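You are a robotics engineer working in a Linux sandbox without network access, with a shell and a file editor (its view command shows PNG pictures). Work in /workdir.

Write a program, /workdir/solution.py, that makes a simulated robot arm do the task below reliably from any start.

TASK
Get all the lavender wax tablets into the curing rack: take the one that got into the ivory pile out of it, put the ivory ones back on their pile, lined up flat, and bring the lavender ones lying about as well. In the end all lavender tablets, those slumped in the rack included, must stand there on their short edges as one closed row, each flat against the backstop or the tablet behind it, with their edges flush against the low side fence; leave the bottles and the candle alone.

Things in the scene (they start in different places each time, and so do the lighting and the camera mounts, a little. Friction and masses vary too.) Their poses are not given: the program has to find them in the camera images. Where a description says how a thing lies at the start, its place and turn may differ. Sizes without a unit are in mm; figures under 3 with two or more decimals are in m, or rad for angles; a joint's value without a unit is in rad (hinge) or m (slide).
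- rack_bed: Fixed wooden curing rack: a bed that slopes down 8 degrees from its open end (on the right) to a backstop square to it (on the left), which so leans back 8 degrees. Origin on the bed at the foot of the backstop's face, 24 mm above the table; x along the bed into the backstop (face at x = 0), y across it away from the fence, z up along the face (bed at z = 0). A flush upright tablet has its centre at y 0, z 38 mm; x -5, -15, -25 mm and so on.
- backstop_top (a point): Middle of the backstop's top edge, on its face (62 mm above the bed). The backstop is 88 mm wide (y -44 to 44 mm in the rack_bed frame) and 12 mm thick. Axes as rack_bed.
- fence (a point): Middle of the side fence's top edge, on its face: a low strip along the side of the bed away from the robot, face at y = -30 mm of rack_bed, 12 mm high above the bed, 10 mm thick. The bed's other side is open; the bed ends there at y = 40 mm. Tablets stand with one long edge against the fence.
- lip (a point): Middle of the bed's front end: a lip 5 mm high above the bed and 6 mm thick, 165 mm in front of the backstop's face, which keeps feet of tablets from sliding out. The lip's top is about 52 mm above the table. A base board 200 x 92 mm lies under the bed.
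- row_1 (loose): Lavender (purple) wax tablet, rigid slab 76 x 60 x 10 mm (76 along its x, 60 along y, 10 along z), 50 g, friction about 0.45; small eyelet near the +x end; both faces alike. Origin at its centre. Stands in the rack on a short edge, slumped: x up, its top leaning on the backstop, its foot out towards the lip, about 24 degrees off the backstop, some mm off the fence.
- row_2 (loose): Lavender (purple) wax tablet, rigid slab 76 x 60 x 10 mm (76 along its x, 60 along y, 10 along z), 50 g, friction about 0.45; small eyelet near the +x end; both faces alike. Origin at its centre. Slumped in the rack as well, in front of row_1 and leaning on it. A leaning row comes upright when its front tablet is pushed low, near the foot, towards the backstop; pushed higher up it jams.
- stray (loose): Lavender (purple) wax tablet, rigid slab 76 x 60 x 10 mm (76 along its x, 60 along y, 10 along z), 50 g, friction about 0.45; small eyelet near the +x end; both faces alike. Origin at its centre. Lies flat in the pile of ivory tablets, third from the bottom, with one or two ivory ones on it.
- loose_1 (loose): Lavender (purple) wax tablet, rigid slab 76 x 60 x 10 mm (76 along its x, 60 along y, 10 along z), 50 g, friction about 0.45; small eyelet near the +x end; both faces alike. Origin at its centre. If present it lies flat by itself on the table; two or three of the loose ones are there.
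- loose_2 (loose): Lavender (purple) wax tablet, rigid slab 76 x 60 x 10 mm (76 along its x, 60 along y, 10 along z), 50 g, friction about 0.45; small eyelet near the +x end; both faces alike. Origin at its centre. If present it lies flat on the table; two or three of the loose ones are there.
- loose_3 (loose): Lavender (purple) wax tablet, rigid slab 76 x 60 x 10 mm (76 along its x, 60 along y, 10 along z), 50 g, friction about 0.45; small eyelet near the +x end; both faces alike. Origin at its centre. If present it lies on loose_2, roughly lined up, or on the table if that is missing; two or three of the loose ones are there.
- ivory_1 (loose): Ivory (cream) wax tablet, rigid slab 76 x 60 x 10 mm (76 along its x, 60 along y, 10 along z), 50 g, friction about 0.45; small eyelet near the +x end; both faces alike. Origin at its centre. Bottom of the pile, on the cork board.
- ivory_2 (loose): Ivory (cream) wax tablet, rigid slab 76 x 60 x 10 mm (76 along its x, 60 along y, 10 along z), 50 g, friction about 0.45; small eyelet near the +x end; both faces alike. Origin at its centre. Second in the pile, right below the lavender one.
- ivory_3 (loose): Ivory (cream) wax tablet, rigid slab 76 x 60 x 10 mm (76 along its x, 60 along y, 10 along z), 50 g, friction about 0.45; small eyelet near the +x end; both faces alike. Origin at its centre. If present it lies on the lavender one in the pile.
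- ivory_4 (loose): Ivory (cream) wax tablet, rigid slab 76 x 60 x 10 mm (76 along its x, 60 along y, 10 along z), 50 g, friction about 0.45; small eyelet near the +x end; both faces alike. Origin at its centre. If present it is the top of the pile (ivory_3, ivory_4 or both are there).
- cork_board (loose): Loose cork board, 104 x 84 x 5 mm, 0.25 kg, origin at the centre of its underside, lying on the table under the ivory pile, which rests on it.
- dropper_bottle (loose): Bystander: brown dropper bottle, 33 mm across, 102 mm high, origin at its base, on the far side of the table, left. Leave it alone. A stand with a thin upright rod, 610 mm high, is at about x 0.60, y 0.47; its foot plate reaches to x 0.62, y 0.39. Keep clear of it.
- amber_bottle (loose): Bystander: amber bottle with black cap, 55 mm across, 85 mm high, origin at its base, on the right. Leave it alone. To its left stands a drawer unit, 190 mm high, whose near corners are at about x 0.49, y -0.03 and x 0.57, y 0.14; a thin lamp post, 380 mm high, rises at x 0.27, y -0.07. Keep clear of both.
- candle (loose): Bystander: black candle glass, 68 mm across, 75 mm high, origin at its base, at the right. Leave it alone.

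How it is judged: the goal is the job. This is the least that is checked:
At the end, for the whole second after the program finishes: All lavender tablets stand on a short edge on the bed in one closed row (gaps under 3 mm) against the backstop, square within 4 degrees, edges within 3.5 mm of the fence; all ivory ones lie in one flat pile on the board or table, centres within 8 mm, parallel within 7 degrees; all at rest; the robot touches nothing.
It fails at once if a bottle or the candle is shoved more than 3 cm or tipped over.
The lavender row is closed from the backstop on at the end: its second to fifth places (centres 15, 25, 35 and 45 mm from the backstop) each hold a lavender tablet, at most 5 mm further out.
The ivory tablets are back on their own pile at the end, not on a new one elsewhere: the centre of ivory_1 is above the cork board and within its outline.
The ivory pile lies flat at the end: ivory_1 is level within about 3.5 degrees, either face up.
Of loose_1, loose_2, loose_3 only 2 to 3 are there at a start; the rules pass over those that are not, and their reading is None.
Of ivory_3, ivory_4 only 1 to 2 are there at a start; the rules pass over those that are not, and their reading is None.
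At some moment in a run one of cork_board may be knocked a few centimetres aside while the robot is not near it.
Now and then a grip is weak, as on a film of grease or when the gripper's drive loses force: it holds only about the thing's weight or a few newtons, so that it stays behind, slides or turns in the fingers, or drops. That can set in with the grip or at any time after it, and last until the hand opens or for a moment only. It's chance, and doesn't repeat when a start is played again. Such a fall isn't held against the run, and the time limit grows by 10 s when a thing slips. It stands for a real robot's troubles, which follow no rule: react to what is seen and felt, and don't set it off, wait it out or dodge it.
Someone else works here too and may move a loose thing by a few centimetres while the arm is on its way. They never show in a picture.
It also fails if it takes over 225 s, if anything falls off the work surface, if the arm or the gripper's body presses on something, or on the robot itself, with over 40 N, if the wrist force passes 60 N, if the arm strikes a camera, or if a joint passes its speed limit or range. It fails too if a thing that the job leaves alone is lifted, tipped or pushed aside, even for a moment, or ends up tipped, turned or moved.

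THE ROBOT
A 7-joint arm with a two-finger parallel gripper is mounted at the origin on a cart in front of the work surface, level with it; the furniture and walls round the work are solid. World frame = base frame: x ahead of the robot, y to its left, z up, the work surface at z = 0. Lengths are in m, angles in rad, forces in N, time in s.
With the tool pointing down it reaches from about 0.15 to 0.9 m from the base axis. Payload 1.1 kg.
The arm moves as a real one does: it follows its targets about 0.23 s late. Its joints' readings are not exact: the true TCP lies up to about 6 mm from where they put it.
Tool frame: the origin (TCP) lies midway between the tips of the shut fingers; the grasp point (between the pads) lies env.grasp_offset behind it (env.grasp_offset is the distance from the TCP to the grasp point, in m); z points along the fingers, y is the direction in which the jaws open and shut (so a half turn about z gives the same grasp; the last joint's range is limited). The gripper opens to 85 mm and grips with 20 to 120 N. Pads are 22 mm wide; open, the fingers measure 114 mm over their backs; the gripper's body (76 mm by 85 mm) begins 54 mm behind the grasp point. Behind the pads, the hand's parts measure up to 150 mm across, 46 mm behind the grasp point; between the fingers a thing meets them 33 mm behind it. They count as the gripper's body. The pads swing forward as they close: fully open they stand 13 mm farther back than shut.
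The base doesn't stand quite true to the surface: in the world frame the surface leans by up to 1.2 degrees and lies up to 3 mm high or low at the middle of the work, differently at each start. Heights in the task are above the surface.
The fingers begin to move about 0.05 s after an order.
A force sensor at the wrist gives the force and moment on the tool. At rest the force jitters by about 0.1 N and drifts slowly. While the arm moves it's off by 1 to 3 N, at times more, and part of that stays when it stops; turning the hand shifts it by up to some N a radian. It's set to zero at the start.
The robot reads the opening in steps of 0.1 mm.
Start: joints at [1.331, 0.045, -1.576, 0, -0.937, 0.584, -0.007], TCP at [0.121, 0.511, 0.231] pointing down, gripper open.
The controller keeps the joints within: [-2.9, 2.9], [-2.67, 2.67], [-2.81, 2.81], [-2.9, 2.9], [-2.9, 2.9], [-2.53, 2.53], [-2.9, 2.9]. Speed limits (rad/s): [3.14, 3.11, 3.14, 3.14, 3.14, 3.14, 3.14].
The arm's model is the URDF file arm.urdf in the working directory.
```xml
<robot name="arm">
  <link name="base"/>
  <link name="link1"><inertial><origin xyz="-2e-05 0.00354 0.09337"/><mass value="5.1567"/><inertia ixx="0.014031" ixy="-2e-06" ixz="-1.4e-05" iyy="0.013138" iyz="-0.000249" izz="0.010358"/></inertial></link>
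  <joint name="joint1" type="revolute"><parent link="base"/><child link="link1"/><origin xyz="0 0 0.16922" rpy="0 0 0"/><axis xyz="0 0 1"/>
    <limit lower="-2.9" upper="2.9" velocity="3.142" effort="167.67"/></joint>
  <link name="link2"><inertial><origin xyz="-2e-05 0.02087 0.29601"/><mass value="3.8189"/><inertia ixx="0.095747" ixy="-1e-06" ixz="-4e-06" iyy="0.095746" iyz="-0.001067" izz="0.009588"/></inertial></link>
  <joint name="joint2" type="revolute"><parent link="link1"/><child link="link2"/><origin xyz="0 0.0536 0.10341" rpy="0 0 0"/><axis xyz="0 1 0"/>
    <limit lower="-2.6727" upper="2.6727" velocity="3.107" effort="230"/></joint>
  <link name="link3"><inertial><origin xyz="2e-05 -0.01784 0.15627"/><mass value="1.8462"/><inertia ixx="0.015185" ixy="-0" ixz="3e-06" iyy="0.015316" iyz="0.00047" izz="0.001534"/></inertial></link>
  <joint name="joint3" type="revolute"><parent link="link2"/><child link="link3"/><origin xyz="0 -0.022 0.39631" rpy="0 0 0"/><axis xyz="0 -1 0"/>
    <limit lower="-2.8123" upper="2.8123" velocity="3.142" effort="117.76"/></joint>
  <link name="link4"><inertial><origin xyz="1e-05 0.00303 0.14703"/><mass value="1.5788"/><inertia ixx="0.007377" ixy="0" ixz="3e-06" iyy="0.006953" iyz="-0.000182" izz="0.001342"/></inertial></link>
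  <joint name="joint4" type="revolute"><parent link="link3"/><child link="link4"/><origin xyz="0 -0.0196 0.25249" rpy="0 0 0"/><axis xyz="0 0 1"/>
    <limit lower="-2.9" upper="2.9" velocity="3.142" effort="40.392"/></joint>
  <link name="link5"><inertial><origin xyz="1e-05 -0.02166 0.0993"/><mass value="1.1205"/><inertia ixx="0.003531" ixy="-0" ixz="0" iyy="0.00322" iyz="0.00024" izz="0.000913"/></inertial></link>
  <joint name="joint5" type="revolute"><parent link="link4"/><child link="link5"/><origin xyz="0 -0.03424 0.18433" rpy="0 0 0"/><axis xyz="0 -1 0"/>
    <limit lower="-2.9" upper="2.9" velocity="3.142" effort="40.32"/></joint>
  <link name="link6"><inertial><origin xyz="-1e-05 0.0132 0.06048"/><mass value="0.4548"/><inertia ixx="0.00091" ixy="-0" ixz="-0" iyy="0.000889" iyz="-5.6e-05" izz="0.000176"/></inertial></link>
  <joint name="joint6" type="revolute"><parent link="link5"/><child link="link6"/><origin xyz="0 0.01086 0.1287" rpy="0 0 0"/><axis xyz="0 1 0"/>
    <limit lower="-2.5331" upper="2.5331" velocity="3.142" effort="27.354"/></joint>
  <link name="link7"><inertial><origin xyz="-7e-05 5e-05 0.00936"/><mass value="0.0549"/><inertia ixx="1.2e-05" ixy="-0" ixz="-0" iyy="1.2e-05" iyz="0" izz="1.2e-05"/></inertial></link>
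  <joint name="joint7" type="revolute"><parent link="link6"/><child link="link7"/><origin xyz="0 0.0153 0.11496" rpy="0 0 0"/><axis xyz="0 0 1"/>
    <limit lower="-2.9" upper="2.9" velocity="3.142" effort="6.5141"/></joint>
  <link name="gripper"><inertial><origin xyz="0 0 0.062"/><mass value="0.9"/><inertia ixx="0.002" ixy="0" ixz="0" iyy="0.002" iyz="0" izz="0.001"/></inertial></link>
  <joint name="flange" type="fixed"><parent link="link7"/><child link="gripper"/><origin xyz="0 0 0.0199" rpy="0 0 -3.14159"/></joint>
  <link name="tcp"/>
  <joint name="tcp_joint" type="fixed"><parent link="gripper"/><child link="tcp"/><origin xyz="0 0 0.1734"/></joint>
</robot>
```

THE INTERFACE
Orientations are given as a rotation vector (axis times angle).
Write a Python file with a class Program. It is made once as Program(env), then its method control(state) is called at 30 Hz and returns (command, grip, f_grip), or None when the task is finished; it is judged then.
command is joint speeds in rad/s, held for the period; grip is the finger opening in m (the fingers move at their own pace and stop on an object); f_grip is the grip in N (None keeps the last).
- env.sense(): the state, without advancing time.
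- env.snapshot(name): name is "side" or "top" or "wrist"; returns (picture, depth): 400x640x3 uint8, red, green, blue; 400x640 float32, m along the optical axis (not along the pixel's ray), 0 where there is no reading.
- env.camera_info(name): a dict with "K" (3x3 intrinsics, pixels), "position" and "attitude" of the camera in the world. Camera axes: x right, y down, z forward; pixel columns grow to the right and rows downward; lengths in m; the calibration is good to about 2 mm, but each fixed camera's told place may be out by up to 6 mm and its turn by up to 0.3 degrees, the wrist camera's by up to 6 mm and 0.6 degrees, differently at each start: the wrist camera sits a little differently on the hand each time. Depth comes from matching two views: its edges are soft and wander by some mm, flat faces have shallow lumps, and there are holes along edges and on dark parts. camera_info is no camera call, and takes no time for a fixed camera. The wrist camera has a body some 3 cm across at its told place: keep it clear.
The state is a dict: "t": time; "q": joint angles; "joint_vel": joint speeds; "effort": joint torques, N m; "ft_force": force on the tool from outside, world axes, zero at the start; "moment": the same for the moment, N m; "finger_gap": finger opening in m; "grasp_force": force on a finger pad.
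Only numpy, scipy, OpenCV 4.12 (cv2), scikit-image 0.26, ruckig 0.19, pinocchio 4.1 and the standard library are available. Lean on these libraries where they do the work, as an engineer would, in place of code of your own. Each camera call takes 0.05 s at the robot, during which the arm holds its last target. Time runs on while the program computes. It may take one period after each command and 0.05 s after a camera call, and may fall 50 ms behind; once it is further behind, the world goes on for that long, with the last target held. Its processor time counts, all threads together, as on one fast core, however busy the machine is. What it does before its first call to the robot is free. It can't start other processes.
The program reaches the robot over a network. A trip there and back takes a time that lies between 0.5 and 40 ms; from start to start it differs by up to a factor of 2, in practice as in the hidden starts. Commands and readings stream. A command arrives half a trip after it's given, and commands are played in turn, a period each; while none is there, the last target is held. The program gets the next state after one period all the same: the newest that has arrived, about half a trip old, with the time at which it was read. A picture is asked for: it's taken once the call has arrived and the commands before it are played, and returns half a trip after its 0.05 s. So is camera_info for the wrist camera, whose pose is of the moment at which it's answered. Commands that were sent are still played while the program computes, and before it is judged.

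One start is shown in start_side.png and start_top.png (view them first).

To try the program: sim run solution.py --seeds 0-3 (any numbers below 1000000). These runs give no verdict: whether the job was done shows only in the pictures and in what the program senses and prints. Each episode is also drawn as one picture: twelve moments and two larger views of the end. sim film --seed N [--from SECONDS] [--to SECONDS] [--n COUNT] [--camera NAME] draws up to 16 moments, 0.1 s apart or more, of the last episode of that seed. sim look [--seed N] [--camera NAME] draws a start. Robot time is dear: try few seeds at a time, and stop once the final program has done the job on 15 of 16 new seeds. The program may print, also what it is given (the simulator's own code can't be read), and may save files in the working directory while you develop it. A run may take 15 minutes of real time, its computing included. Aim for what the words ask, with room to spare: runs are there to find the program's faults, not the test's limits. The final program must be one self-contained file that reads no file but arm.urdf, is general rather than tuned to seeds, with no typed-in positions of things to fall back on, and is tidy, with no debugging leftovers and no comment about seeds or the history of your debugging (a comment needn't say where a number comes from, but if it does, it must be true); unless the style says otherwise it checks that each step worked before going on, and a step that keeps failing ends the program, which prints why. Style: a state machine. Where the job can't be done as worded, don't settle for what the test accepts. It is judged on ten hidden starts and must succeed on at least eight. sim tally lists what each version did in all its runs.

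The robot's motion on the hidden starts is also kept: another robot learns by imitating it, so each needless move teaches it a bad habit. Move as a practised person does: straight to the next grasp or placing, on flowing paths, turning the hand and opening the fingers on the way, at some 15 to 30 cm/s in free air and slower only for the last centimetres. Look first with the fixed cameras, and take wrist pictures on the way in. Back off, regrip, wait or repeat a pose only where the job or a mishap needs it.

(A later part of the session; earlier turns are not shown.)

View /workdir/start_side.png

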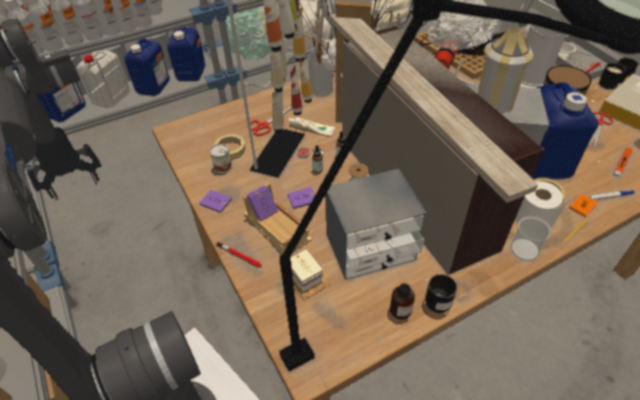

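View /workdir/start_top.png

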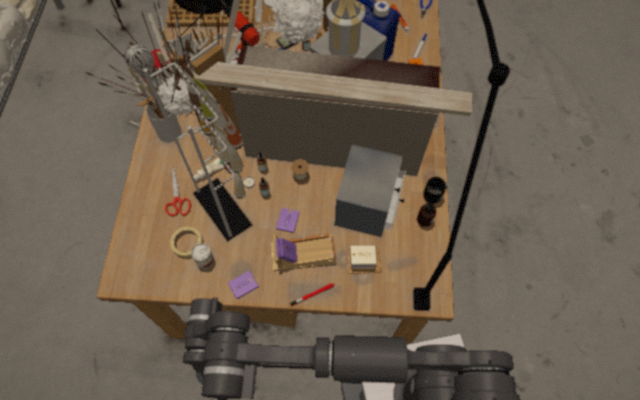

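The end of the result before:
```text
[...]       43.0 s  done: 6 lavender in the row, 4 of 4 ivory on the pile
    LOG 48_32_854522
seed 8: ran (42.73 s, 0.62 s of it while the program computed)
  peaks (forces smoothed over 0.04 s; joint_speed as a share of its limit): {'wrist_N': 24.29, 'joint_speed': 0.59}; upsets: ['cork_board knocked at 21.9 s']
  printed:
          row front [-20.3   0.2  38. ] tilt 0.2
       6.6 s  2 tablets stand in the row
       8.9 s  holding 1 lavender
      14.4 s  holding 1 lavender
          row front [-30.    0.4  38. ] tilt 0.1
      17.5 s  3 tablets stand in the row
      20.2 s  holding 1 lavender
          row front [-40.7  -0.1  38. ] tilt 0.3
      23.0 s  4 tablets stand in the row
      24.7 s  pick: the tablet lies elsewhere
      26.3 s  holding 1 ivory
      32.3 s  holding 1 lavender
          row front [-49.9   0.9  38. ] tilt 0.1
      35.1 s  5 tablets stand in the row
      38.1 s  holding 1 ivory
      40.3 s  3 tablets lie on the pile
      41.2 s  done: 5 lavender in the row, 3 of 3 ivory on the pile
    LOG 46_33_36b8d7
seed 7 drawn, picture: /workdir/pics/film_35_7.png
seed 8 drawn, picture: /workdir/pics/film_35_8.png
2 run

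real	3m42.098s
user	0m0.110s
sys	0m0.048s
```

```bash
cd /workdir; cat > dev/sm.py <<'E'
from lg import *
for k in sys.argv[1:]:
    d,arm=load(k);L=d['log'];ev=[(0,'survey')]+d['ev'];print('seed',k)
    for (t0,n),(t1,_) in zip(ev,ev[1:]):
        ls=[l for l in L if t0<=l['t']<t1]
        if len(ls)<2:continue
        F=np.array([l['ft_force'] for l in ls]);i=np.linalg.norm(F,axis=1).argmax();P=arm.frames([l['q'] for l in ls])[:,7,:3,3];t=np.array([l['t'] for l in ls]);st=np.linalg.norm(np.diff(P,axis=0),axis=1)
        g=[l['grasp_force'] for l in ls if l['held']]
        print(f"  {t0:5.1f} {n:10s} {t1-t0:4.1f}s len {st.sum():.2f} direct {np.linalg.norm(P[-1]-P[0]):.2f} zmax {P[:,2].max():.2f} vmax {(st/np.diff(t)).max():.2f} cpu {max(l['cpu'] for l in ls)*1000:4.0f}ms Fmax {np.linalg.norm(F[i]):4.1f} at {t[i]:.1f} {F[i].round(0)} grip {min(g[:-1] or [0]):.0f}")
E
python dev/sm.py 7 8; python dev/lg.py 7 29.7 30.8 w 2;python dev/lg.py 7 24.1 25 r 1;  python dev/lg.py 7 27 32 p
```

View /workdir/pics/a.png

```text
seed 7
    0.2 tidy_row    4.6s len 0.59 direct 0.45 zmax 0.23 vmax 0.28 cpu  106ms Fmax 34.6 at 4.3 [-11. -28.  17.] grip 0
    4.9 flush_row   1.6s len 0.05 direct 0.03 zmax 0.05 vmax 0.13 cpu    5ms Fmax  4.6 at 6.4 [-4.  0.  2.] grip 0
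    6.4 check_row   0.1s len 0.00 direct 0.00 zmax 0.03 vmax 0.00 cpu    0ms Fmax  8.9 at 6.5 [-8.  1.  4.] grip 0
    6.5 pick        3.3s len 0.29 direct 0.13 zmax 0.09 vmax 0.24 cpu  288ms Fmax  8.2 at 6.8 [-7.  0.  4.] grip 0
    9.8 stand       2.6s len 0.28 direct 0.15 zmax 0.11 vmax 0.29 cpu  137ms Fmax 17.0 at 12.3 [ -7. -14.   6.] grip 48
   12.4 check_row   0.1s len 0.00 direct 0.00 zmax 0.05 vmax 0.00 cpu    0ms Fmax  1.7 at 12.4 [-1. -1. -0.] grip 0
   12.5 pick        3.0s len 0.35 direct 0.18 zmax 0.15 vmax 0.23 cpu  258ms Fmax 12.3 at 15.5 [ 2. -2. 12.] grip 0
   15.5 stand       2.9s len 0.37 direct 0.19 zmax 0.16 vmax 0.29 cpu  142ms Fmax 15.7 at 18.3 [ -7. -13.   5.] grip 46
   18.4 check_row   0.1s len 0.00 direct 0.00 zmax 0.05 vmax 0.00 cpu    0ms Fmax  1.6 at 18.4 [-1. -1.  0.] grip 0
   18.5 pick        3.3s len 0.37 direct 0.20 zmax 0.15 vmax 0.23 cpu  301ms Fmax 12.4 at 21.8 [ 2. -3. 12.] grip 0
   21.8 stand       2.9s len 0.39 direct 0.21 zmax 0.16 vmax 0.29 cpu  118ms Fmax 17.8 at 24.6 [ -8. -15.   6.] grip 46
   24.8 check_row   0.1s len 0.00 direct 0.00 zmax 0.06 vmax 0.00 cpu    0ms Fmax  1.5 at 24.8 [-1. -1. -0.] grip 0
   24.9 pick        2.8s len 0.40 direct 0.31 zmax 0.12 vmax 0.28 cpu  198ms Fmax 19.2 at 27.7 [-3.  2. 19.] grip 0
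   27.7 lay_aside   2.3s len 0.20 direct 0.14 zmax 0.07 vmax 0.25 cpu   69ms Fmax 12.0 at 27.7 [-3.  2. 11.] grip 18
   30.0 pick        0.6s len 0.03 direct 0.03 zmax 0.03 vmax 0.17 cpu  154ms Fmax 16.1 at 30.5 [  5. -15.  -4.] grip 0
   30.6 search      1.4s len 0.21 direct 0.14 zmax 0.15 vmax 0.28 cpu   70ms Fmax 14.3 at 30.6 [  6. -13.   2.] grip 0
   32.0 pick        2.0s len 0.19 direct 0.15 zmax 0.16 vmax 0.25 cpu  165ms Fmax 14.4 at 34.0 [-4.  2. 14.] grip 0
   34.0 stand       2.8s len 0.36 direct 0.31 zmax 0.10 vmax 0.29 cpu  118ms Fmax 24.5 at 36.7 [-10. -20.  10.] grip 46
   36.8 check_row   0.1s len 0.00 direct 0.00 zmax 0.06 vmax 0.00 cpu    0ms Fmax  1.9 at 36.9 [-2. -1. -0.] grip 0
   36.9 pick        2.9s len 0.46 direct 0.42 zmax 0.08 vmax 0.29 cpu  308ms Fmax 28.7 at 39.8 [ 0.  4. 28.] grip 0
   39.9 restack     2.1s len 0.20 direct 0.13 zmax 0.06 vmax 0.26 cpu  103ms Fmax 27.9 at 41.9 [-6.  4. 27.] grip 47
   42.0 finish      1.0s len 0.07 direct 0.06 zmax 0.08 vmax 0.20 cpu   72ms Fmax  2.3 at 42.4 [-2. -1. -1.] grip 0
seed 8
    0.3 tidy_row    4.6s len 0.57 direct 0.44 zmax 0.23 vmax 0.28 cpu  103ms Fmax 24.9 at 4.4 [ -4. -21.  13.] grip 0
    4.9 flush_row   1.6s len 0.05 direct 0.03 zmax 0.04 vmax 0.14 cpu    7ms Fmax  4.6 at 6.5 [-3.  2.  3.] grip 0
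    6.5 check_row   0.1s len 0.00 direct 0.00 zmax 0.03 vmax 0.00 cpu    0ms Fmax  7.3 at 6.6 [-6.  2.  4.] grip 0
    6.6 pick        2.3s len 0.30 direct 0.15 zmax 0.09 vmax 0.28 cpu  176ms Fmax 28.2 at 8.9 [-0.  1. 28.] grip 0
    8.9 lay_aside   3.4s len 0.19 direct 0.11 zmax 0.03 vmax 0.28 cpu  316ms Fmax 23.9 at 9.1 [-1.  0. 24.] grip 52
   12.3 pick        2.1s len 0.13 direct 0.01 zmax 0.03 vmax 0.17 cpu  197ms Fmax 10.6 at 14.4 [1. 7. 8.] grip 0
   14.4 stand       3.0s len 0.34 direct 0.27 zmax 0.09 vmax 0.28 cpu  154ms Fmax 16.8 at 17.2 [ -4. -14.   8.] grip 46
   17.4 check_row   0.1s len 0.00 direct 0.00 zmax 0.05 vmax 0.00 cpu    0ms Fmax  2.3 at 17.4 [1. 2. 0.] grip 0
   17.5 pick        2.7s len 0.27 direct 0.17 zmax 0.09 vmax 0.21 cpu  151ms Fmax 12.1 at 20.1 [-2.  4. 11.] grip 0
   20.2 stand       2.7s len 0.26 direct 0.17 zmax 0.10 vmax 0.26 cpu  138ms Fmax 13.3 at 22.8 [ -2. -12.   6.] grip 45
   22.9 check_row   0.1s len 0.00 direct 0.00 zmax 0.05 vmax 0.00 cpu    0ms Fmax  2.0 at 22.9 [1. 1. 1.] grip 0
   23.0 pick        1.7s len 0.27 direct 0.26 zmax 0.08 vmax 0.28 cpu  250ms Fmax  5.3 at 23.8 [ 5.  2. -0.] grip 0
   24.7 pick        1.6s len 0.06 direct 0.05 zmax 0.07 vmax 0.10 cpu  170ms Fmax 13.2 at 26.2 [-2.  2. 13.] grip 0
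   26.3 lay_aside   3.4s len 0.20 direct 0.14 zmax 0.06 vmax 0.23 cpu  152ms Fmax 12.6 at 26.4 [-5.  3. 11.] grip 45
   29.6 pick        2.6s len 0.28 direct 0.14 zmax 0.10 vmax 0.28 cpu  299ms Fmax 15.4 at 32.2 [-1.  1. 15.] grip 0
   32.3 stand       2.8s len 0.32 direct 0.26 zmax 0.09 vmax 0.28 cpu  164ms Fmax 17.8 at 34.9 [ -5. -16.   6.] grip 45
   35.0 check_row   0.1s len 0.00 direct 0.00 zmax 0.05 vmax 0.00 cpu    0ms Fmax  2.2 at 35.1 [2. 1. 1.] grip 0
   35.1 pick        2.9s len 0.45 direct 0.40 zmax 0.07 vmax 0.28 cpu  296ms Fmax 22.6 at 38.0 [-4.  5. 22.] grip 0
   38.1 restack     2.3s len 0.19 direct 0.13 zmax 0.06 vmax 0.26 cpu  188ms Fmax 19.7 at 40.2 [-7.  2. 18.] grip 44
   40.3 finish      0.9s len 0.05 direct 0.05 zmax 0.07 vmax 0.16 cpu   63ms Fmax  4.0 at 40.8 [ 1.  3. -3.] grip 0
29.72 lay_aside [ 342.5 -139.4    0.6] [ 343.3 -139.4    3.3] [-1.3 -0.2 -0.5] 59.6 18.0 0ms
29.78 lay_aside [ 342.5 -139.4   -0.3] [ 343.3 -139.5    2.5] [-1.3  0.1  2.2] 58.7 55.2 0ms
29.85 lay_aside [ 343.3 -139.6    2.4] [ 343.3 -139.6    1.7] [-1.9  0.1  3.6] 58.7 55.6 0ms
29.92 lay_aside [ 343.3 -139.6    2.4] [ 343.4 -139.7    0.9] [-1.1 -0.6 -0.8] 60.2 2.4 0ms
29.98 lay_aside [ 343.3 -139.6    2.4] [ 343.5 -139.5    0.5] [-0.5 -1.1  0.5] 69.2 0.0 0ms
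30.10 pick      [ 343.4 -139.6    2.6] [ 343.7 -139.7    0.7] [ 0.7 -3.7  0.7] 74.0 0.0 0ms
30.17 pick      [ 343.4 -139.4    3.9] [ 343.7 -139.7    0.7] [ 0.9 -3.6  1. ] 74.0 0.0 0ms
30.23 pick      [ 343.4 -138.8    7.3] [ 343.8 -139.7    0.9] [ 0.3 -1.9 -0.5] 74.0 0.0 0ms
30.30 pick      [ 343.5 -137.7   13. ] [ 343.6 -140.     2.1] [ 1.5 -5.  -0.2] 74.0 0.0 0ms
30.37 pick      [ 343.5 -135.9   22.6] [ 343.  -140.4    5.4] [ 2.8 -9.7 -1.7] 74.0 0.0 0ms
30.43 pick      [ 344.1 -133.5   35.1] [ 343.  -139.8   10.8] [  3.8 -11.8  -2.9] 74.0 0.0 0ms
30.50 pick      [ 349.5 -132.    44.2] [ 343.9 -138.8   19.9] [  5.9 -14.2  -3.7] 74.0 0.0 0ms
30.57 recover   [ 346.9 -141.4   31.4] [ 345.9 -137.6   31.4] [  5.8 -20.8   0.3] 75.2 0.0 1ms
30.63 search    [ 347.  -141.6   31.5] [ 350.4 -134.4   40.9] [0.2 1.5 1.8] 75.9 0.0 0ms
30.70 search    [ 347.3 -142.6   31.6] [ 353.1 -132.8   43.1] [ 1.6 -0.3  0.5] 76.1 0.0 0ms
30.77 search    [ 348.2 -145.1   32.5] [ 352.  -134.8   41.7] [-1.7 -0.5  0.5] 76.1 0.0 0ms
24.11 stand     [-50.1   2.2  31.8] [-53.3   3.7  33.7] [-0.8  0.5 -0.9] 57.7 48.0 0ms
24.14 stand     [-49.5   2.1  31.7] [-52.6   4.   32.7] [-1.4  0.6 -1.3] 57.7 48.0 0ms
24.18 stand     [-49.    2.   31.7] [-51.9   4.3  31.9] [-1.1  0.1 -0.4] 57.7 48.0 0ms
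24.21 stand     [-48.5   1.9  31.6] [-51.2   4.6  31.2] [-0.8  0.7 -0.8] 57.7 48.0 0ms
24.24 stand     [-48.1   1.9  31.6] [-50.6   4.6  30.9] [-1.   1.  -0.8] 57.7 48.0 0ms
24.27 stand     [-47.6   1.8  31.6] [-50.    4.4  30.8] [-0.3  0.6 -0.6] 57.7 48.0 0ms
24.31 stand     [-47.2   1.8  31.6] [-49.5   4.   30.9] [-0.8  0.5 -0.1] 57.7 48.0 0ms
24.34 stand     [-46.7   1.7  31.6] [-48.9   3.5  31. ] [-1.1  0.8 -0.5] 57.7 48.0 1ms
24.38 stand     [-46.3   1.7  31.5] [-48.4   3.   31.3] [-1.2  1.  -0.8] 57.7 48.0 0ms
24.41 stand     [-45.9   1.7  31.5] [-47.9   2.5  31.5] [-0.8  0.7 -1.6] 57.7 48.0 0ms
24.44 stand     [-45.4   1.6  31.5] [-47.5   2.2  31.6] [-1.4  1.1 -0.8] 57.7 48.0 0ms
24.48 stand     [-45.    1.6  31.5] [-47.    1.9  31.8] [-1.4  1.  -1.2] 57.7 48.0 0ms
24.51 stand     [-44.6   1.6  31.5] [-46.6   1.7  31.9] [-1.2  1.  -1.2] 57.7 48.0 0ms
24.54 stand     [-44.1   1.6  31.5] [-46.1   1.6  31.9] [-1.6  0.9 -1.1] 57.7 48.1 0ms
24.57 stand     [-43.7   1.6  31.5] [-45.7   1.5  31.9] [-1.9  1.5 -1. ] 57.7 48.2 0ms
24.61 stand     [-46.    1.4  31.9] [-45.3   1.4  31.9] [-10.7   3.7   2.1] 57.7 49.2 0ms
24.64 stand     [-46.    1.4  31.9] [-45.2   1.3  31.8] [-16.5   5.3   4. ] 57.7 50.2 0ms
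24.68 stand     [-46.    1.4  31.9] [-45.1   1.1  31.6] [-0.8  1.5 -0.7] 59.1 17.1 0ms
24.71 stand     [-46.    1.4  31.9] [-44.9   0.9  31.6] [-1.5  1.2 -0.4] 63.5 0.0 0ms
24.74 stand     [-46.    1.4  31.9] [-44.8   0.7  31.8] [-1.2  0.8 -0.1] 68.2 0.0 0ms
24.77 check_row [-46.    1.4  31.9] [-44.8   0.7  31.9] [-0.9  1.1 -0.4] 71.5 0.0 0ms
24.81 check_row [-46.    1.4  31.9] [-44.8   0.7  31.9] [-1.   0.8 -0.5] 72.0 0.0 0ms
24.84 check_row [-46.    1.4  31.9] [-44.8   0.7  31.9] [-1.   0.8 -0.6] 72.0 0.0 0ms
24.88 pick      [-46.1   1.4  31.9] [-44.8   0.7  31.9] [-1.2  0.8 -0.6] 72.0 0.0 198ms
24.96 pick      [-46.2   1.4  32. ] [-44.8   0.7  31.9] [-1.2  0.7 -0.5] 72.0 0.0 0ms
24.99 pick      [-46.5   1.4  32.3] [-44.8   0.7  31.9] [-1.1  1.  -0.4] 72.0 0.0 0ms
27.4 pick [476.8 315.8  18.7] [80.3  7.7  0.5] [([416.2, -28.2, 50.5], 124.8, 54.9)] False
28.2 lay_aside [476.8 315.8  18.7] [80.3  7.7  0.5] [] (array([  1.2,   0. , -18.2]), 26.1)
28.5 lay_aside [476.8 315.8  18.7] [80.3  7.7  0.5] [] (array([  1. ,   0. , -18.3]), 26.1)
28.7 lay_aside [476.8 315.8  18.7] [80.3  7.7  0.5] [] (array([  1.1,   0. , -18.2]), 25.9)
30.0 lay_aside [476.8 315.8  18.7] [80.3  7.7  0.5] [([343.0, -131.5, 15.2], -89.6, 20.0)] False
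```

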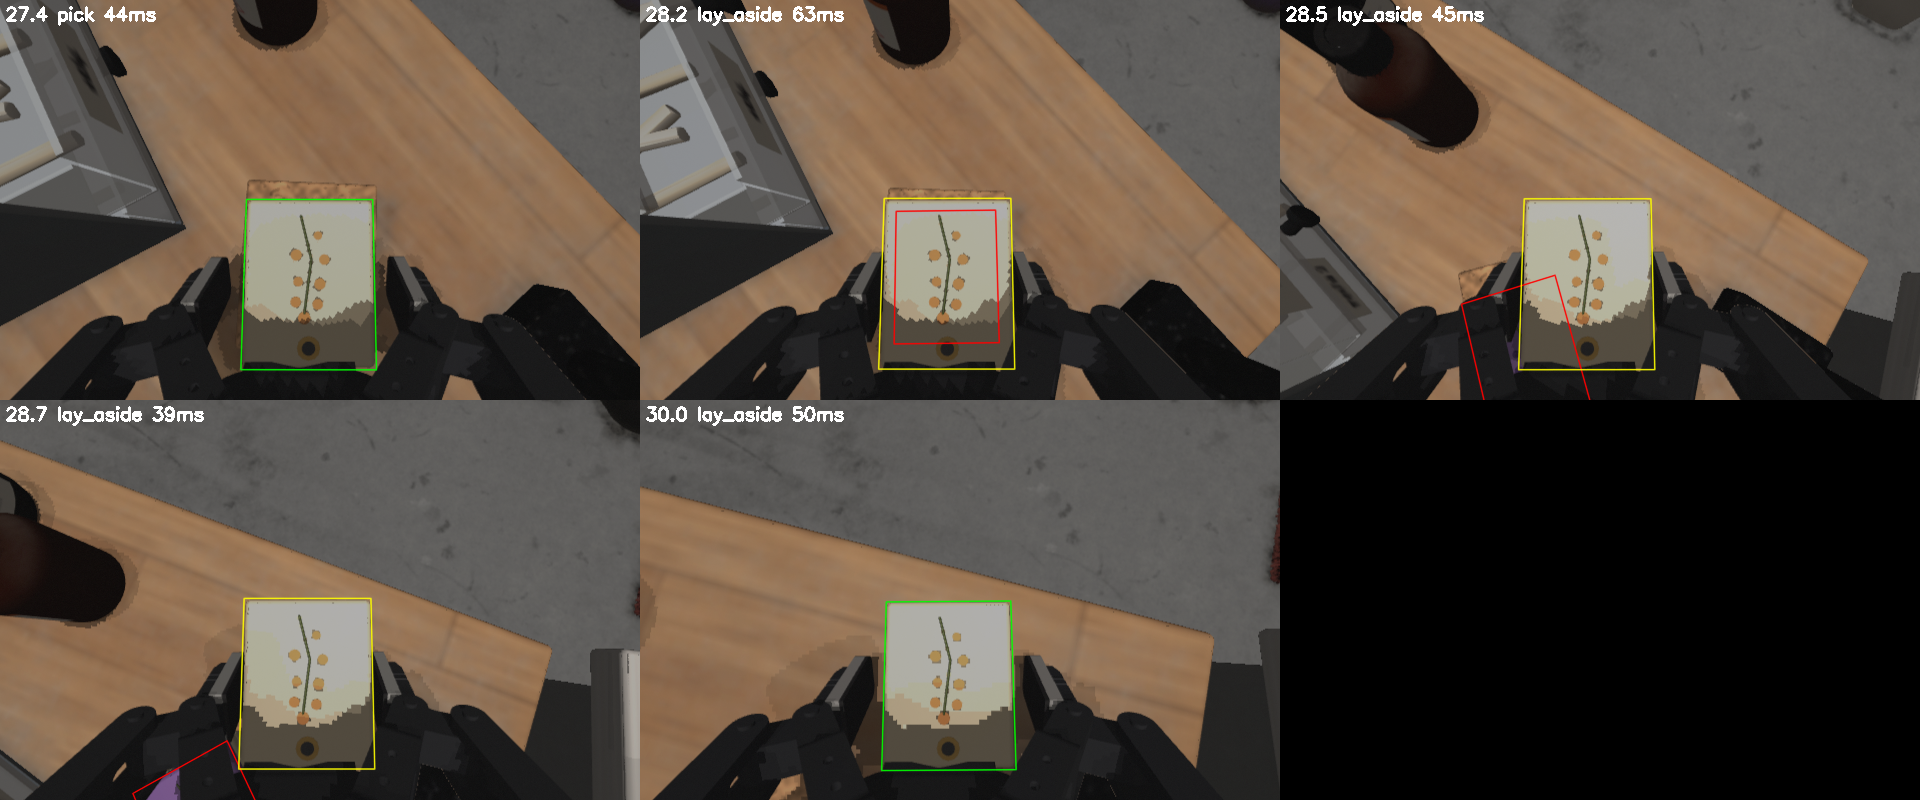

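```bash
cd /workdir; python dev/lg.py 7 3.6 4.6 r 1;python dev/lg.py 7 39.5 40.2 w 1; python dev/lg.py 7 41.5 42.1 w 1;python dev/lg.py 8 8.6 9.3 w 1; python dev/lg.py 7 39 43 p; python dev/lg.py 8 8.2 9 p
```

```text
3.62 tidy_row  [-36.3   1.    9.9] [-39.8   0.3  10.5] [-1.   1.2 -0.9] 29.9 0.2 0ms
3.66 tidy_row  [-35.6   1.1   9.9] [-39.    0.4  10.5] [-1.2  1.1 -0.8] 29.9 0.2 0ms
3.69 tidy_row  [-34.9   1.1   9.9] [-38.2   0.4  10.5] [-1.6  0.9 -0.6] 29.9 0.2 0ms
3.73 tidy_row  [-34.2   1.1   9.9] [-37.4   0.4  10.5] [-1.6  1.4 -0.8] 29.9 0.2 0ms
3.76 tidy_row  [-33.4   1.1   9.9] [-36.6   0.4  10.5] [-1.6  1.4 -0.7] 29.9 0.2 0ms
3.79 tidy_row  [-32.7   1.2   9.9] [-35.9   0.5  10.5] [-1.6  1.1 -0.9] 29.9 0.2 0ms
3.83 tidy_row  [-32.    1.2   9.9] [-35.2   0.5  10.5] [-1.3  0.8 -1. ] 29.9 0.2 0ms
3.86 tidy_row  [-31.3   1.3   9.9] [-34.4   0.5  10.5] [-1.7  1.1 -0.6] 29.9 0.2 0ms
3.89 tidy_row  [-30.6   1.3   9.9] [-33.7   0.5  10.5] [-1.3  1.1 -0.1] 29.9 0.2 0ms
3.92 tidy_row  [-29.8   1.3   9.9] [-33.    0.6  10.5] [-2.1  1.5 -0.6] 29.9 0.2 0ms
3.96 tidy_row  [-29.1   1.4   9.8] [-32.3   0.6  10.5] [-1.9  0.8 -0.6] 29.9 0.2 0ms
3.99 tidy_row  [-28.4   1.4   9.8] [-31.6   0.6  10.5] [-1.1  0.  -0.6] 29.9 0.2 0ms
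4.03 tidy_row  [-27.7   1.4   9.8] [-30.8   0.7  10.5] [-0.9  0.6 -1. ] 29.9 0.2 0ms
4.06 tidy_row  [-27.1   1.5   9.8] [-30.1   0.7  10.5] [-0.5  0.4 -1.1] 29.9 0.2 1ms
4.09 tidy_row  [-26.4   1.5   9.8] [-29.4   0.7  10.5] [-1.1  1.1 -1.1] 29.9 0.2 0ms
4.12 tidy_row  [-25.7   1.6   9.8] [-28.7   0.8  10.5] [-2.1  1.2 -0.8] 29.9 0.2 0ms
4.16 tidy_row  [-25.    1.6   9.8] [-28.    0.8  10.5] [-2.2  1.3 -0.4] 29.9 0.2 0ms
4.19 tidy_row  [-24.3   1.7   9.8] [-27.3   0.9  10.4] [-1.9  0.9 -0.7] 29.9 0.2 0ms
4.22 tidy_row  [-23.6   1.7   9.8] [-26.6   0.9  10.4] [-1.8  0.8 -0.8] 29.9 0.3 0ms
4.26 tidy_row  [-26.9   0.9  10.3] [-26.2   0.9  10.3] [-17.2   3.6   4.8] 30.1 8.1 5ms
4.29 tidy_row  [-27.    0.9  10.4] [-26.    0.9  10.2] [-29.7   6.   10.4] 30.1 14.3 0ms
4.33 tidy_row  [-27.3   1.   10.5] [-25.9   0.9  10.2] [-31.5   6.9  12.5] 30.1 15.2 0ms
4.36 tidy_row  [-27.8   1.1  10.7] [-26.    0.9  10.2] [-29.2   7.6  12. ] 30.1 14.0 0ms
4.39 tidy_row  [-28.6   1.3  11.3] [-26.    0.9  10.2] [-29.1   7.7  12. ] 30.1 13.9 0ms
4.42 tidy_row  [-29.5   1.5  12.5] [-26.    0.9  10.2] [-28.3   7.6  11.7] 30.1 13.5 0ms
4.46 tidy_row  [-30.3   1.7  13.9] [-26.1   0.8  10.2] [-21.3   8.    9. ] 30.1 10.2 0ms
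4.49 tidy_row  [-30.9   1.8  15.5] [-26.3   0.6  10.2] [-11.4   4.7   3.1] 29.9 5.2 1ms
4.53 tidy_row  [-31.4   1.9  17. ] [-26.5   0.2  10.4] [-2.2  1.4 -1.7] 29.9 0.7 0ms
4.56 tidy_row  [-31.7   1.9  18.3] [-26.9  -0.4  11.2] [-0.9  0.7 -0.3] 29.9 0.0 0ms
4.59 tidy_row  [-31.9   2.   19.5] [-27.2  -0.7  12.4] [-0.5  0.8 -0.6] 29.9 0.0 0ms
39.51 pick      [ 344.  -136.7   -6. ] [ 344.9 -136.7   -3.3] [-1.2 -0.8 -0.8] 76.1 0.0 0ms
39.54 pick      [ 344.  -136.7   -6. ] [ 344.8 -136.8   -4.2] [-0.9 -0.6  0. ] 76.1 0.0 40ms
39.62 pick      [ 344.  -136.7   -6. ] [ 344.8 -136.8   -5.1] [-1.3 -0.7  0.2] 76.1 0.0 0ms
39.66 pick      [ 344.  -136.7   -6. ] [ 344.9 -136.8   -5.2] [-1.3 -0.7  0.5] 76.1 0.0 0ms
39.69 pick      [ 344.  -136.7   -6. ] [ 345.  -136.8   -5.2] [-1.3 -0.8  0.3] 74.6 0.0 0ms
39.73 pick      [ 344.  -136.7   -6. ] [ 345.1 -136.8   -5.2] [-1.  -0.7  0.2] 70.2 0.0 0ms
39.76 pick      [ 344.  -136.7   -6. ] [ 345.1 -136.8   -5.2] [-1.2 -0.7  0.7] 65.6 0.0 0ms
39.79 pick      [ 344.  -136.7   -6. ] [ 345.1 -136.8   -5.2] [-0.4 -1.3 -0.4] 60.7 0.0 0ms
39.83 pick      [ 344.  -136.7   -6. ] [ 345.3 -136.9   -5.1] [ 0.   4.3 28.4] 59.0 49.8 0ms
39.86 restack   [ 344.  -136.7   -6. ] [ 345.3 -136.9   -5.1] [-1.4  5.8 24.3] 59.0 49.2 103ms
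39.89 restack   [ 344.  -136.7   -5.8] [ 345.3 -136.9   -5.1] [-1.   5.4 23.5] 59.0 49.1 0ms
39.92 restack   [ 344.  -136.7   -5.4] [ 345.3 -136.9   -5.1] [-1.   5.7 23.4] 59.0 49.1 0ms
39.96 restack   [ 344.  -136.7   -4.6] [ 345.3 -136.9   -5.1] [-1.3  5.5 23.4] 59.0 49.1 0ms
39.99 restack   [ 344.  -136.7   -3.3] [ 345.3 -136.9   -5.1] [-1.2  5.6 23.4] 59.0 49.1 0ms
40.02 restack   [ 344.1 -136.8   -1.5] [ 345.3 -136.9   -5.1] [-1.1  5.6 23.6] 59.0 49.1 0ms
40.06 restack   [ 344.1 -136.8    0.8] [ 345.3 -136.9   -5.1] [-1.1  5.5 23.5] 59.0 49.1 0ms
40.09 restack   [ 344.1 -136.8    4. ] [ 345.3 -136.9   -5. ] [-0.2  2.1  8.5] 59.0 47.3 0ms
40.12 restack   [ 344.1 -136.9    8.3] [ 345.2 -137.    -4.7] [-0.9 -0.2 -1.5] 59.0 48.6 0ms
40.16 restack   [ 344.1 -136.9   13.9] [ 344.8 -137.2   -3.9] [-0.7  0.3 -1.8] 59.0 48.6 0ms
40.19 restack   [ 344.7 -136.3   18.1] [ 343.6 -137.5   -2.4] [-1.2  0.8 -1.5] 59.0 48.6 0ms
41.51 restack   [419.3 -33.7  22.3] [419.8 -33.7  26. ] [-1.  -0.3 -1.2] 59.0 48.6 0ms
41.54 restack   [419.3 -33.7  21.7] [419.9 -33.6  25.3] [-1.5 -0.5 -1. ] 59.0 48.6 0ms
41.58 restack   [419.2 -33.7  21.2] [420.  -33.6  24.6] [-1.4 -0.8 -1.1] 59.0 48.6 0ms
41.61 restack   [419.2 -33.7  20.6] [420.  -33.6  24. ] [-1.3 -0.4 -0.9] 59.0 48.6 0ms
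41.64 restack   [419.2 -33.7  20.2] [420.  -33.6  23.4] [-1.1 -0.4 -1.2] 59.0 48.6 0ms
41.67 restack   [419.2 -33.7  19.7] [420.  -33.6  22.8] [-1.  -0.5 -0.6] 59.0 48.6 0ms
41.71 restack   [419.2 -33.7  19.2] [420.  -33.6  22.3] [-0.5 -0.6 -1.1] 59.0 48.6 1ms
41.74 restack   [419.2 -33.7  18.7] [420.  -33.6  21.7] [-0.7 -0.7 -1.1] 59.0 48.6 1ms
41.77 restack   [419.2 -33.7  18.2] [420.  -33.6  21.2] [-0.4 -0.8 -1.6] 59.0 48.6 0ms
41.81 restack   [419.2 -33.7  17.8] [420.  -33.6  20.7] [ 0.  -0.9 -1.3] 59.0 48.6 0ms
41.84 restack   [420.  -33.6  21. ] [420.  -33.6  20.3] [-3.6  1.4 14.2] 59.0 50.5 0ms
41.88 restack   [420.  -33.6  21. ] [420.  -33.7  20.3] [-6.2  4.1 26.9] 59.0 52.0 0ms
41.91 restack   [420.  -33.6  21. ] [420.  -33.6  20. ] [-0.5 -1.2 -0.7] 60.4 0.0 0ms
41.94 restack   [420.  -33.6  21. ] [420.3 -33.6  19.8] [-0.2 -0.7  0.1] 64.8 0.0 0ms
41.98 restack   [420.  -33.6  21. ] [420.4 -33.5  19.7] [-0.3 -1.  -0.2] 69.5 0.0 0ms
42.01 finish    [420.  -33.6  21.1] [420.4 -33.5  19.7] [-1.1 -0.7 -0.5] 73.3 0.0 72ms
42.09 finish    [420.  -33.6  21.2] [420.4 -33.5  19.7] [-0.6 -0.9 -0.2] 74.0 0.0 0ms
8.60 pick      [607.5 281.4  -8.2] [608.3 281.4  -4.7] [1.2 1.8 0.6] 85.0 0.0 0ms
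8.63 pick      [607.5 281.4  -8.2] [608.1 281.6  -5.8] [1.4 2.4 0.5] 85.0 0.0 0ms
8.67 pick      [607.5 281.4  -8.2] [608.  281.7  -6.6] [ 1.7  2.2 -0.6] 85.0 0.0 35ms
8.76 pick      [607.5 281.4  -8.2] [608.1 281.9  -7.1] [ 1.7  2.6 -0. ] 85.0 0.0 0ms
8.79 pick      [607.5 281.4  -8.2] [608.2 281.9  -7.1] [1.7 2.3 0.1] 83.7 0.0 0ms
8.82 pick      [607.5 281.4  -8.2] [608.2 281.9  -7.1] [1.5 2.3 0.2] 79.4 0.0 0ms
8.86 pick      [607.5 281.4  -8.2] [608.2 282.   -7.1] [ 0.3  1.  27.8] 75.0 27.2 0ms
8.89 pick      [607.5 281.4  -8.2] [608.7 282.1  -6.7] [-0.2  0.9 28.2] 74.5 54.9 0ms
8.93 lay_aside [607.5 281.4  -8.2] [608.7 282.1  -6.7] [-0.9  0.8 22.9] 74.5 54.2 316ms
8.96 lay_aside [607.5 281.4  -8. ] [608.7 282.2  -6.7] [-0.9  0.4 23.5] 74.5 54.2 0ms
8.99 lay_aside [607.5 281.4  -7.6] [608.7 282.1  -6.7] [-0.9  0.5 23.7] 74.5 54.2 0ms
9.03 lay_aside [607.5 281.4  -6.8] [608.7 282.1  -6.7] [-0.9  0.6 23.5] 74.5 54.2 0ms
9.06 lay_aside [607.5 281.4  -5.5] [608.7 282.1  -6.7] [-0.9  0.6 23.6] 74.5 54.2 0ms
9.09 lay_aside [607.6 281.4  -3.7] [608.7 282.1  -6.7] [-0.9  0.4 23.9] 74.5 54.2 0ms
9.12 lay_aside [607.6 281.4  -1.4] [608.7 282.2  -6.7] [-0.8  0.3 22.7] 74.5 54.2 0ms
9.16 lay_aside [607.6 281.3   1.8] [608.7 282.1  -6.6] [ 0.4  1.  14.4] 74.5 53.2 0ms
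9.19 lay_aside [607.6 281.3   6.2] [608.7 282.2  -6.6] [1.7 1.9 3.1] 74.3 52.0 0ms
9.22 lay_aside [607.7 281.3  11.7] [608.7 282.2  -6.3] [ 1.6  2.4 -1.3] 74.3 52.6 0ms
9.26 lay_aside [608.3 280.7  15.4] [608.2 281.9  -5.5] [ 1.8  3.5 -1.6] 74.3 52.6 0ms
9.29 lay_aside [609.6 279.4  17.9] [606.8 281.3  -3.9] [ 2.   2.3 -1.4] 74.3 52.6 1ms
39.0 pick [476.4 315.2  19.4] [80.9  7.7  0.3] [([344.0, -132.8, 15.0], -89.8, 20.0)] False
39.5 pick [476.4 315.2  19.4] [80.9  7.7  0.3] [([343.3, -133.3, 15.3], -89.7, 19.9)] False
40.3 restack [476.4 315.2  19.4] [80.9  7.7  0.3] [] (array([  0.8,   0. , -20.6]), 12.9)
40.6 restack [476.4 315.2  19.4] [80.9  7.7  0.3] [] (array([  0.8,   0. , -20.7]), 13.1)
40.8 restack [476.4 315.2  19.4] [80.9  7.7  0.3] [] (array([  0.8,   0. , -20.6]), 12.9)
42.0 restack [476.4 315.2  19.4] [80.9  7.7  0.3] [([417.5, -30.7, 40.7], 124.5, 44.9)] False
43.0 finish [476.4 315.2  19.4] [80.9  7.7  0.3] [([418.0, -30.2, 40.7], 124.2, 44.9)] False
8.7 pick [458.  334.6  15.2] [90.3  8.   1.1] [([607.5, 281.0, 10.0], 160.5, 19.6)] False
```

```bash
cd /workdir; cat > dev/rb.py <<'E'
from lg import *
import off,time
def rebuild(k,t):
    d,arm=load(k);p=[p for p in d['pics'] if p['t']<=t][-1];l=[l for l in d['log'] if l['t']<=t][-1]
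    pr=S.Program(off.Env(0));pr.arm=arm;pr.q=l['qc'].copy();pr.state=l;sc=pr.scene=S.Scene(p['rack']);sc.row=p['row'];sc.standing=p['standing'];sc.relief=p['relief']
    sc.stacks=[S.Stack(f,lav,h,seen) for f,lav,h,seen in p['stacks']];sc.pile=sc.stacks[0];sc.pile.base=.005;pr.grip=l['grip']
    return pr,d
def why(p,T,h):
    ob=p.scene.obstacles();c=S.apply(T,h[:,:3]);d,dr=ob.distance(c);j=(d-h[:,3]).argmin();r=p.arm.posture(T,ob)
    return round((d-h[:,3])[j]*1000),h[j],c[j]-dr[j]*d[j],r and (r[0].round(2),round(r[1]*1000))
if __name__=='__main__':
    p,d=rebuild(sys.argv[1],float(sys.argv[2]));ob=p.scene.obstacles();print(len(p.scene.standing))
    for s in p.scene.stacks:
        print(off.desc(s.face),s.lavender,s.layers)
        if len(sys.argv)>3 and s is p.scene.stacks[int(sys.argv[3])]:
          for lean in list(S.RACK_LEANS)+[0,.22]:
            for turn in (0,np.pi):
                g=S.Grasp(turn,lean,1);print('  ',round(np.degrees(lean)),round(turn),*why(p,g.tcp(s.face),S.hand_balls(g.opening)))
            print('      place',*why(p,p.stand_pose(g.load(True)),S.hand_balls(.072)))
    sc=p.scene;im=cv2.resize(cm(np.nan_to_num(sc.relief),-.005,.04,np.isfinite(sc.relief))[::-1,::-1],None,fx=4,fy=4,interpolation=0);im2=im*0;P=sc.standing;P=P[np.argsort(P[:,2])];P=P[P[:,2]<.6]
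    for (x,y,z,_),c in zip(P,cm(P[:,2:3],0,.6)[:,0]):cv2.circle(im2,(int((.75-y)*800),int((.85-x)*800)),2,c.tolist(),-1)
    for st in sc.stacks:
        c=S.apply(st.face,np.array([[-.038,-.03,0],[.038,-.03,0],[.038,.03,0],[-.038,.03,0]]))
        for i in(im,im2):cv2.polylines(i,[np.int32(np.c_[.75-c[:,1],.85-c[:,0]]*800)],1,(255,255,255))
    cv2.imwrite('pics/a.png',np.hstack([im,im2]))
E
OMP_NUM_THREADS=1 python dev/rb.py 8 6.7 1;OMP_NUM_THREADS=1 python dev/rb.py 7 27.6
```

View /workdir/pics/a.png

```text
8826
(0.415,0.016,0.046,177) False 4
(0.605,0.276,0.009,161) True 2
   45 0 1 [-0.005  0.044 -0.016  0.007] [0.6225 0.3225 0.0078] None
   45 3 -5 [ 0.     0.    -0.15   0.044] [0.4895 0.3255 0.0926] (array([ 0.82,  0.46, -1.9 , -1.12, -0.69,  0.1 ,  1.98]), 19)
      place 10 [-0.005  -0.042  -0.0146  0.007 ] [0.4889 0.3207 0.0585] (array([ 0.11,  0.22, -1.97,  0.79, -0.78,  0.27,  1.24]), 45)
   38 0 1 [-0.005  0.044 -0.016  0.007] [0.6225 0.3225 0.0078] None
   38 3 -1 [-0.005 -0.044 -0.016  0.007] [0.6175 0.3175 0.0068] (array([ 0.75,  0.43, -1.84, -0.89, -0.67,  0.1 ,  1.72]), 35)
      place 11 [-0.005  -0.042  -0.0146  0.007 ] [0.4889 0.3208 0.0589] (array([ 0.03,  0.26, -2.  ,  0.92, -0.81,  0.29,  1.07]), 44)
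   52 0 0 [ 0.     0.052 -0.095  0.018] [0.701  0.3047 0.0647] None
   52 3 -21 [ 0.     0.    -0.15   0.044] [0.4895 0.3255 0.0926] None
      place 10 [-0.005  -0.042  -0.0146  0.007 ] [0.4889 0.3209 0.0598] (array([ 0.2 ,  0.19, -1.93,  0.64, -0.76,  0.26,  1.43]), 57)
   30 0 1 [-0.005  0.044 -0.016  0.007] [0.6225 0.3225 0.0078] None
   30 3 -1 [-0.005 -0.044 -0.016  0.007] [0.6175 0.3175 0.0068] (array([ 0.67,  0.43, -1.76, -0.63, -0.65,  0.13,  1.43]), 54)
      place 7 [ 0.082  0.004 -0.142  0.023] [0.4544 0.169  0.0436] (array([-0.03,  0.31, -2.05,  1.05, -0.75,  0.41,  0.91]), 27)
   23 0 1 [-0.005  0.044 -0.016  0.007] [0.6225 0.3225 0.0078] (array([ 0.29,  0.81, -1.09,  0.23, -0.81,  0.78, -2.55]), 14)
   23 3 -1 [-0.005 -0.044 -0.016  0.007] [0.6175 0.3175 0.0068] (array([ 0.61,  0.44, -1.68, -0.43, -0.66,  0.17,  1.2 ]), 72)
      place -6 [ 0.082  0.004 -0.142  0.023] [0.4544 0.169  0.0436] None
   0 0 -2 [ 0.005  0.044 -0.016  0.007] [0.6175 0.3175 0.0068] (array([ 0.42,  0.59, -1.38,  0.01, -0.79,  0.38, -2.39]), 43)
   0 3 -2 [-0.005 -0.044 -0.016  0.007] [0.6175 0.3175 0.0068] (array([ 0.42,  0.59, -1.38,  0.01, -0.79,  0.38,  0.75]), 43)
      place -37 [ 0.082  0.004 -0.142  0.023] [0.4534 0.1723 0.0071] None
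   13 0 1 [ 0.005  0.044 -0.016  0.007] [0.6125 0.3225 0.0075] (array([ 0.34,  0.72, -1.19,  0.14, -0.89,  0.53, -2.5 ]), 46)
   13 3 -1 [-0.005 -0.044 -0.016  0.007] [0.6175 0.3175 0.0068] (array([ 0.51,  0.49, -1.55, -0.19, -0.72,  0.25,  0.95]), 165)
      place -20 [ 0.082  0.004 -0.142  0.023] [0.454  0.162  0.0231] None
9544
(0.416,-0.028,0.051,125) False 5
```

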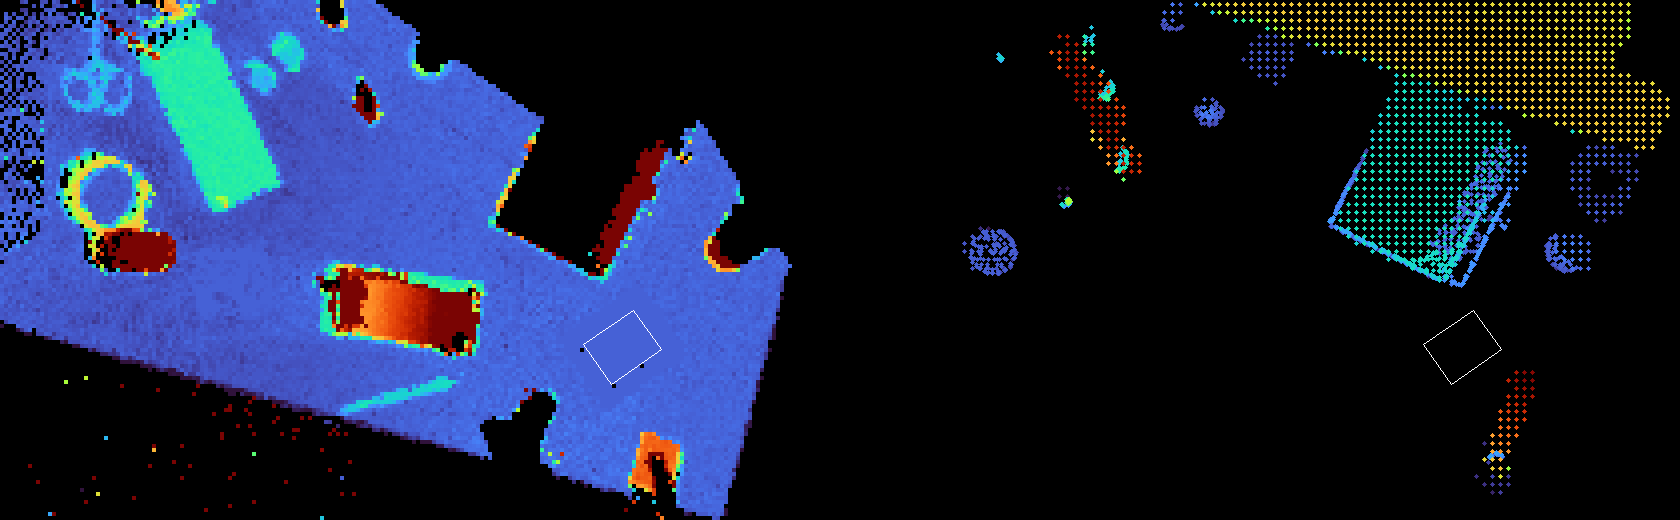

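```bash
cd /workdir; cat > dev/pile.py <<'E'
from lg import *
def view(p): 
    v=S.View(p['img'],p['dep'],p['K'],p['cam'],p['tcp']);v.level();return v
ims=[]
for k in sys.argv[1:]:
  d,arm=load(k);last=None;sel={}
  for p in d['pics']:
    f,lav,h,seen=p['stacks'][0]
    if seen>=p['t']:
        print(k,round(p['t'],1),p['name'],(f[:3,3]*1000).round(1),np.degrees(np.arctan2(f[1,0],f[0,0])).round(1),lav,round(h*1000,1))
        if np.linalg.norm(p['cam'][:3,3]-f[:3,3])<.3:sel[(round(h*100-.5),p['t']>d['pics'][-3]['t'])]=p
  row=[]
  for p in list(sel.values())[:4]:
    f=p['stacks'][0][0];v=view(p);w=S.apply(S.inv(f),v.points[v.valid]);s=(abs(w[:,0])<.06)&(abs(w[:,1])<.05)&(w[:,2]<.003);w=w[s];w=w[np.argsort(-w[:,2])]
    im=np.zeros((400,480,3),np.uint8);im[(200-w[:,1]*3990).astype(int),(240+w[:,0]*3990).astype(int)]=cm(w[:,2:3],-.05,.003)[:,0];im=cv2.dilate(im,np.ones((2,2)));cv2.rectangle(im,(88,80),(392,320),(255,255,255));cv2.putText(im,f"{k} {p['t']:.1f}",(5,20),0,.6,(255,255,255),2);row.append(im)
  while len(row)<4:row.append(np.zeros((400,480,3),np.uint8))
  ims.append(np.hstack(row))
cv2.imwrite('pics/a.png',np.vstack(ims))
E
python dev/pile.py 7 8
```

View /workdir/pics/a.png

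```text
7 26.4 pick [417.1 -27.9  50.4] 124.8 False 54.9
7 26.7 pick [416.6 -28.2  49.8] 124.5 False 54.9
7 26.9 pick [416.4 -27.7  50.6] 124.9 False 54.9
7 27.4 pick [416.2 -28.2  50.5] 124.8 False 54.9
7 33.0 pick [414.6 -26.3  29.6] 127.5 True 34.9
7 33.2 pick [414.6 -27.1  29.5] 127.5 True 34.8
7 33.7 pick [414.  -27.5  29.4] 127.3 True 34.9
7 38.5 pick [417.1 -30.5  20.1] 123.6 False 24.9
7 42.0 restack [417.5 -30.7  40.7] 124.5 False 44.9
7 43.0 finish [418.  -30.2  40.7] 124.2 False 44.9
8 24.4 pick [428.9  32.2  37.7] 176.4 False 45.0
8 25.2 pick [429.2  33.3  37.8] 176.6 False 45.0
8 25.8 pick [427.   34.9  37.8] 176.6 False 45.0
8 31.0 pick [427.   34.3  28. ] 177.3 True 34.9
8 31.2 pick [426.6  34.4  27.8] 177.0 True 35.0
8 31.7 pick [425.9  34.5  27.6] 177.4 True 34.9
8 33.3 stand [429.5  32.8  17.7] 176.6 False 25.0
8 36.7 pick [431.   31.4  17.8] 176.2 False 25.0
8 40.3 restack [432.2  31.3  28. ] 176.2 False 35.0
8 41.2 finish [432.6  31.2  28. ] 176.6 False 35.0
```

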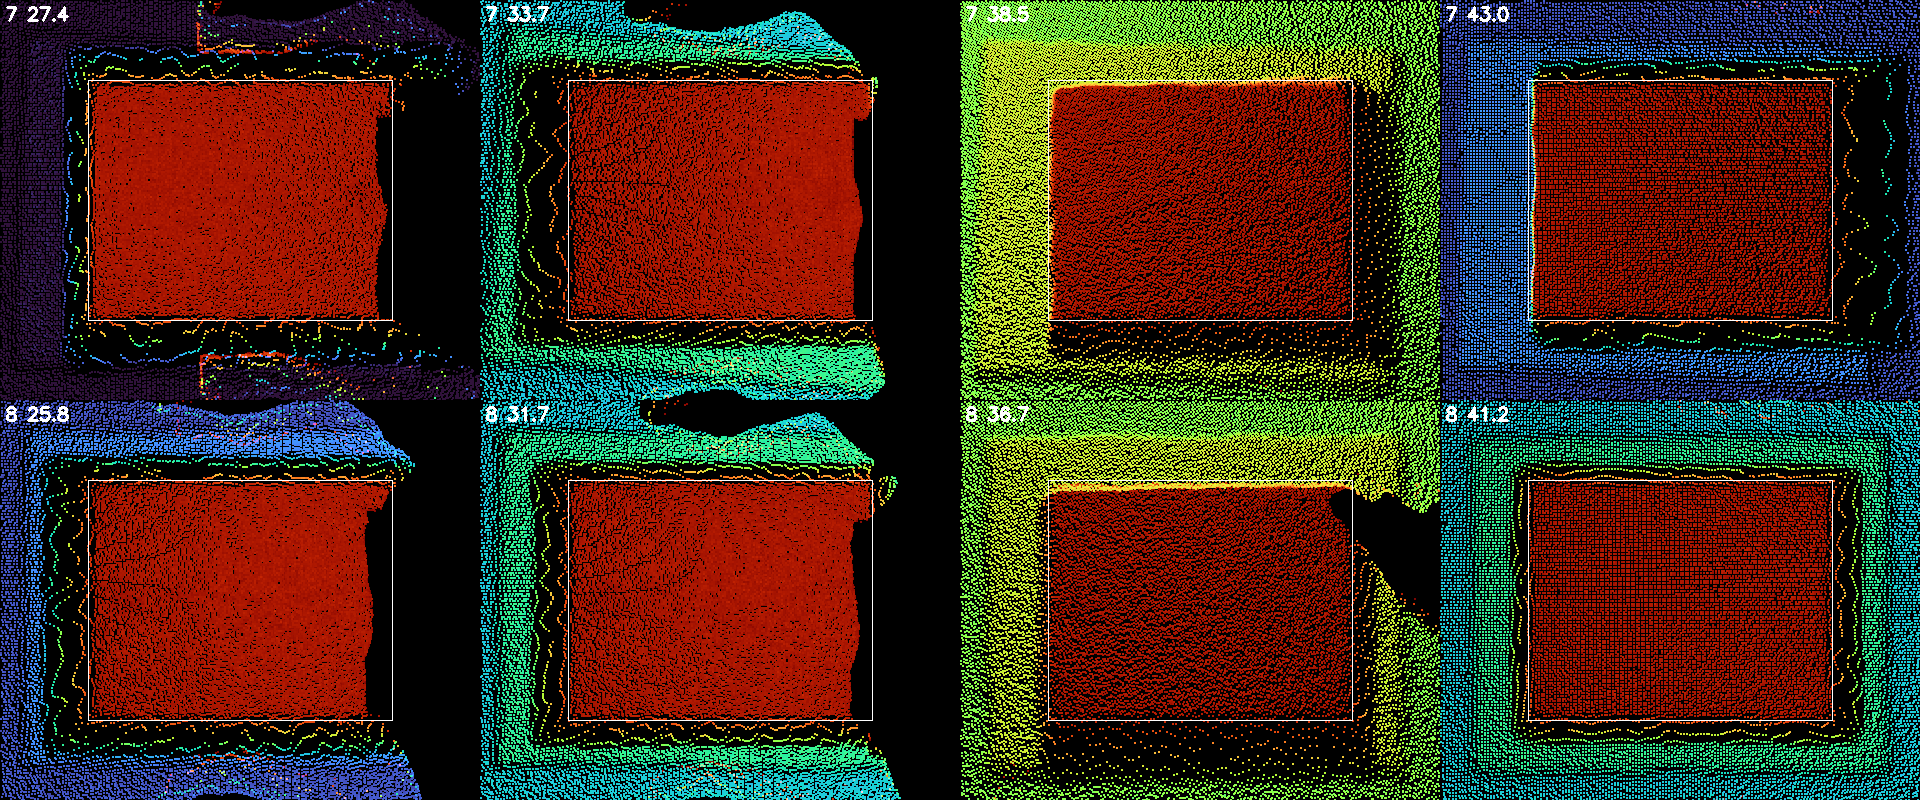

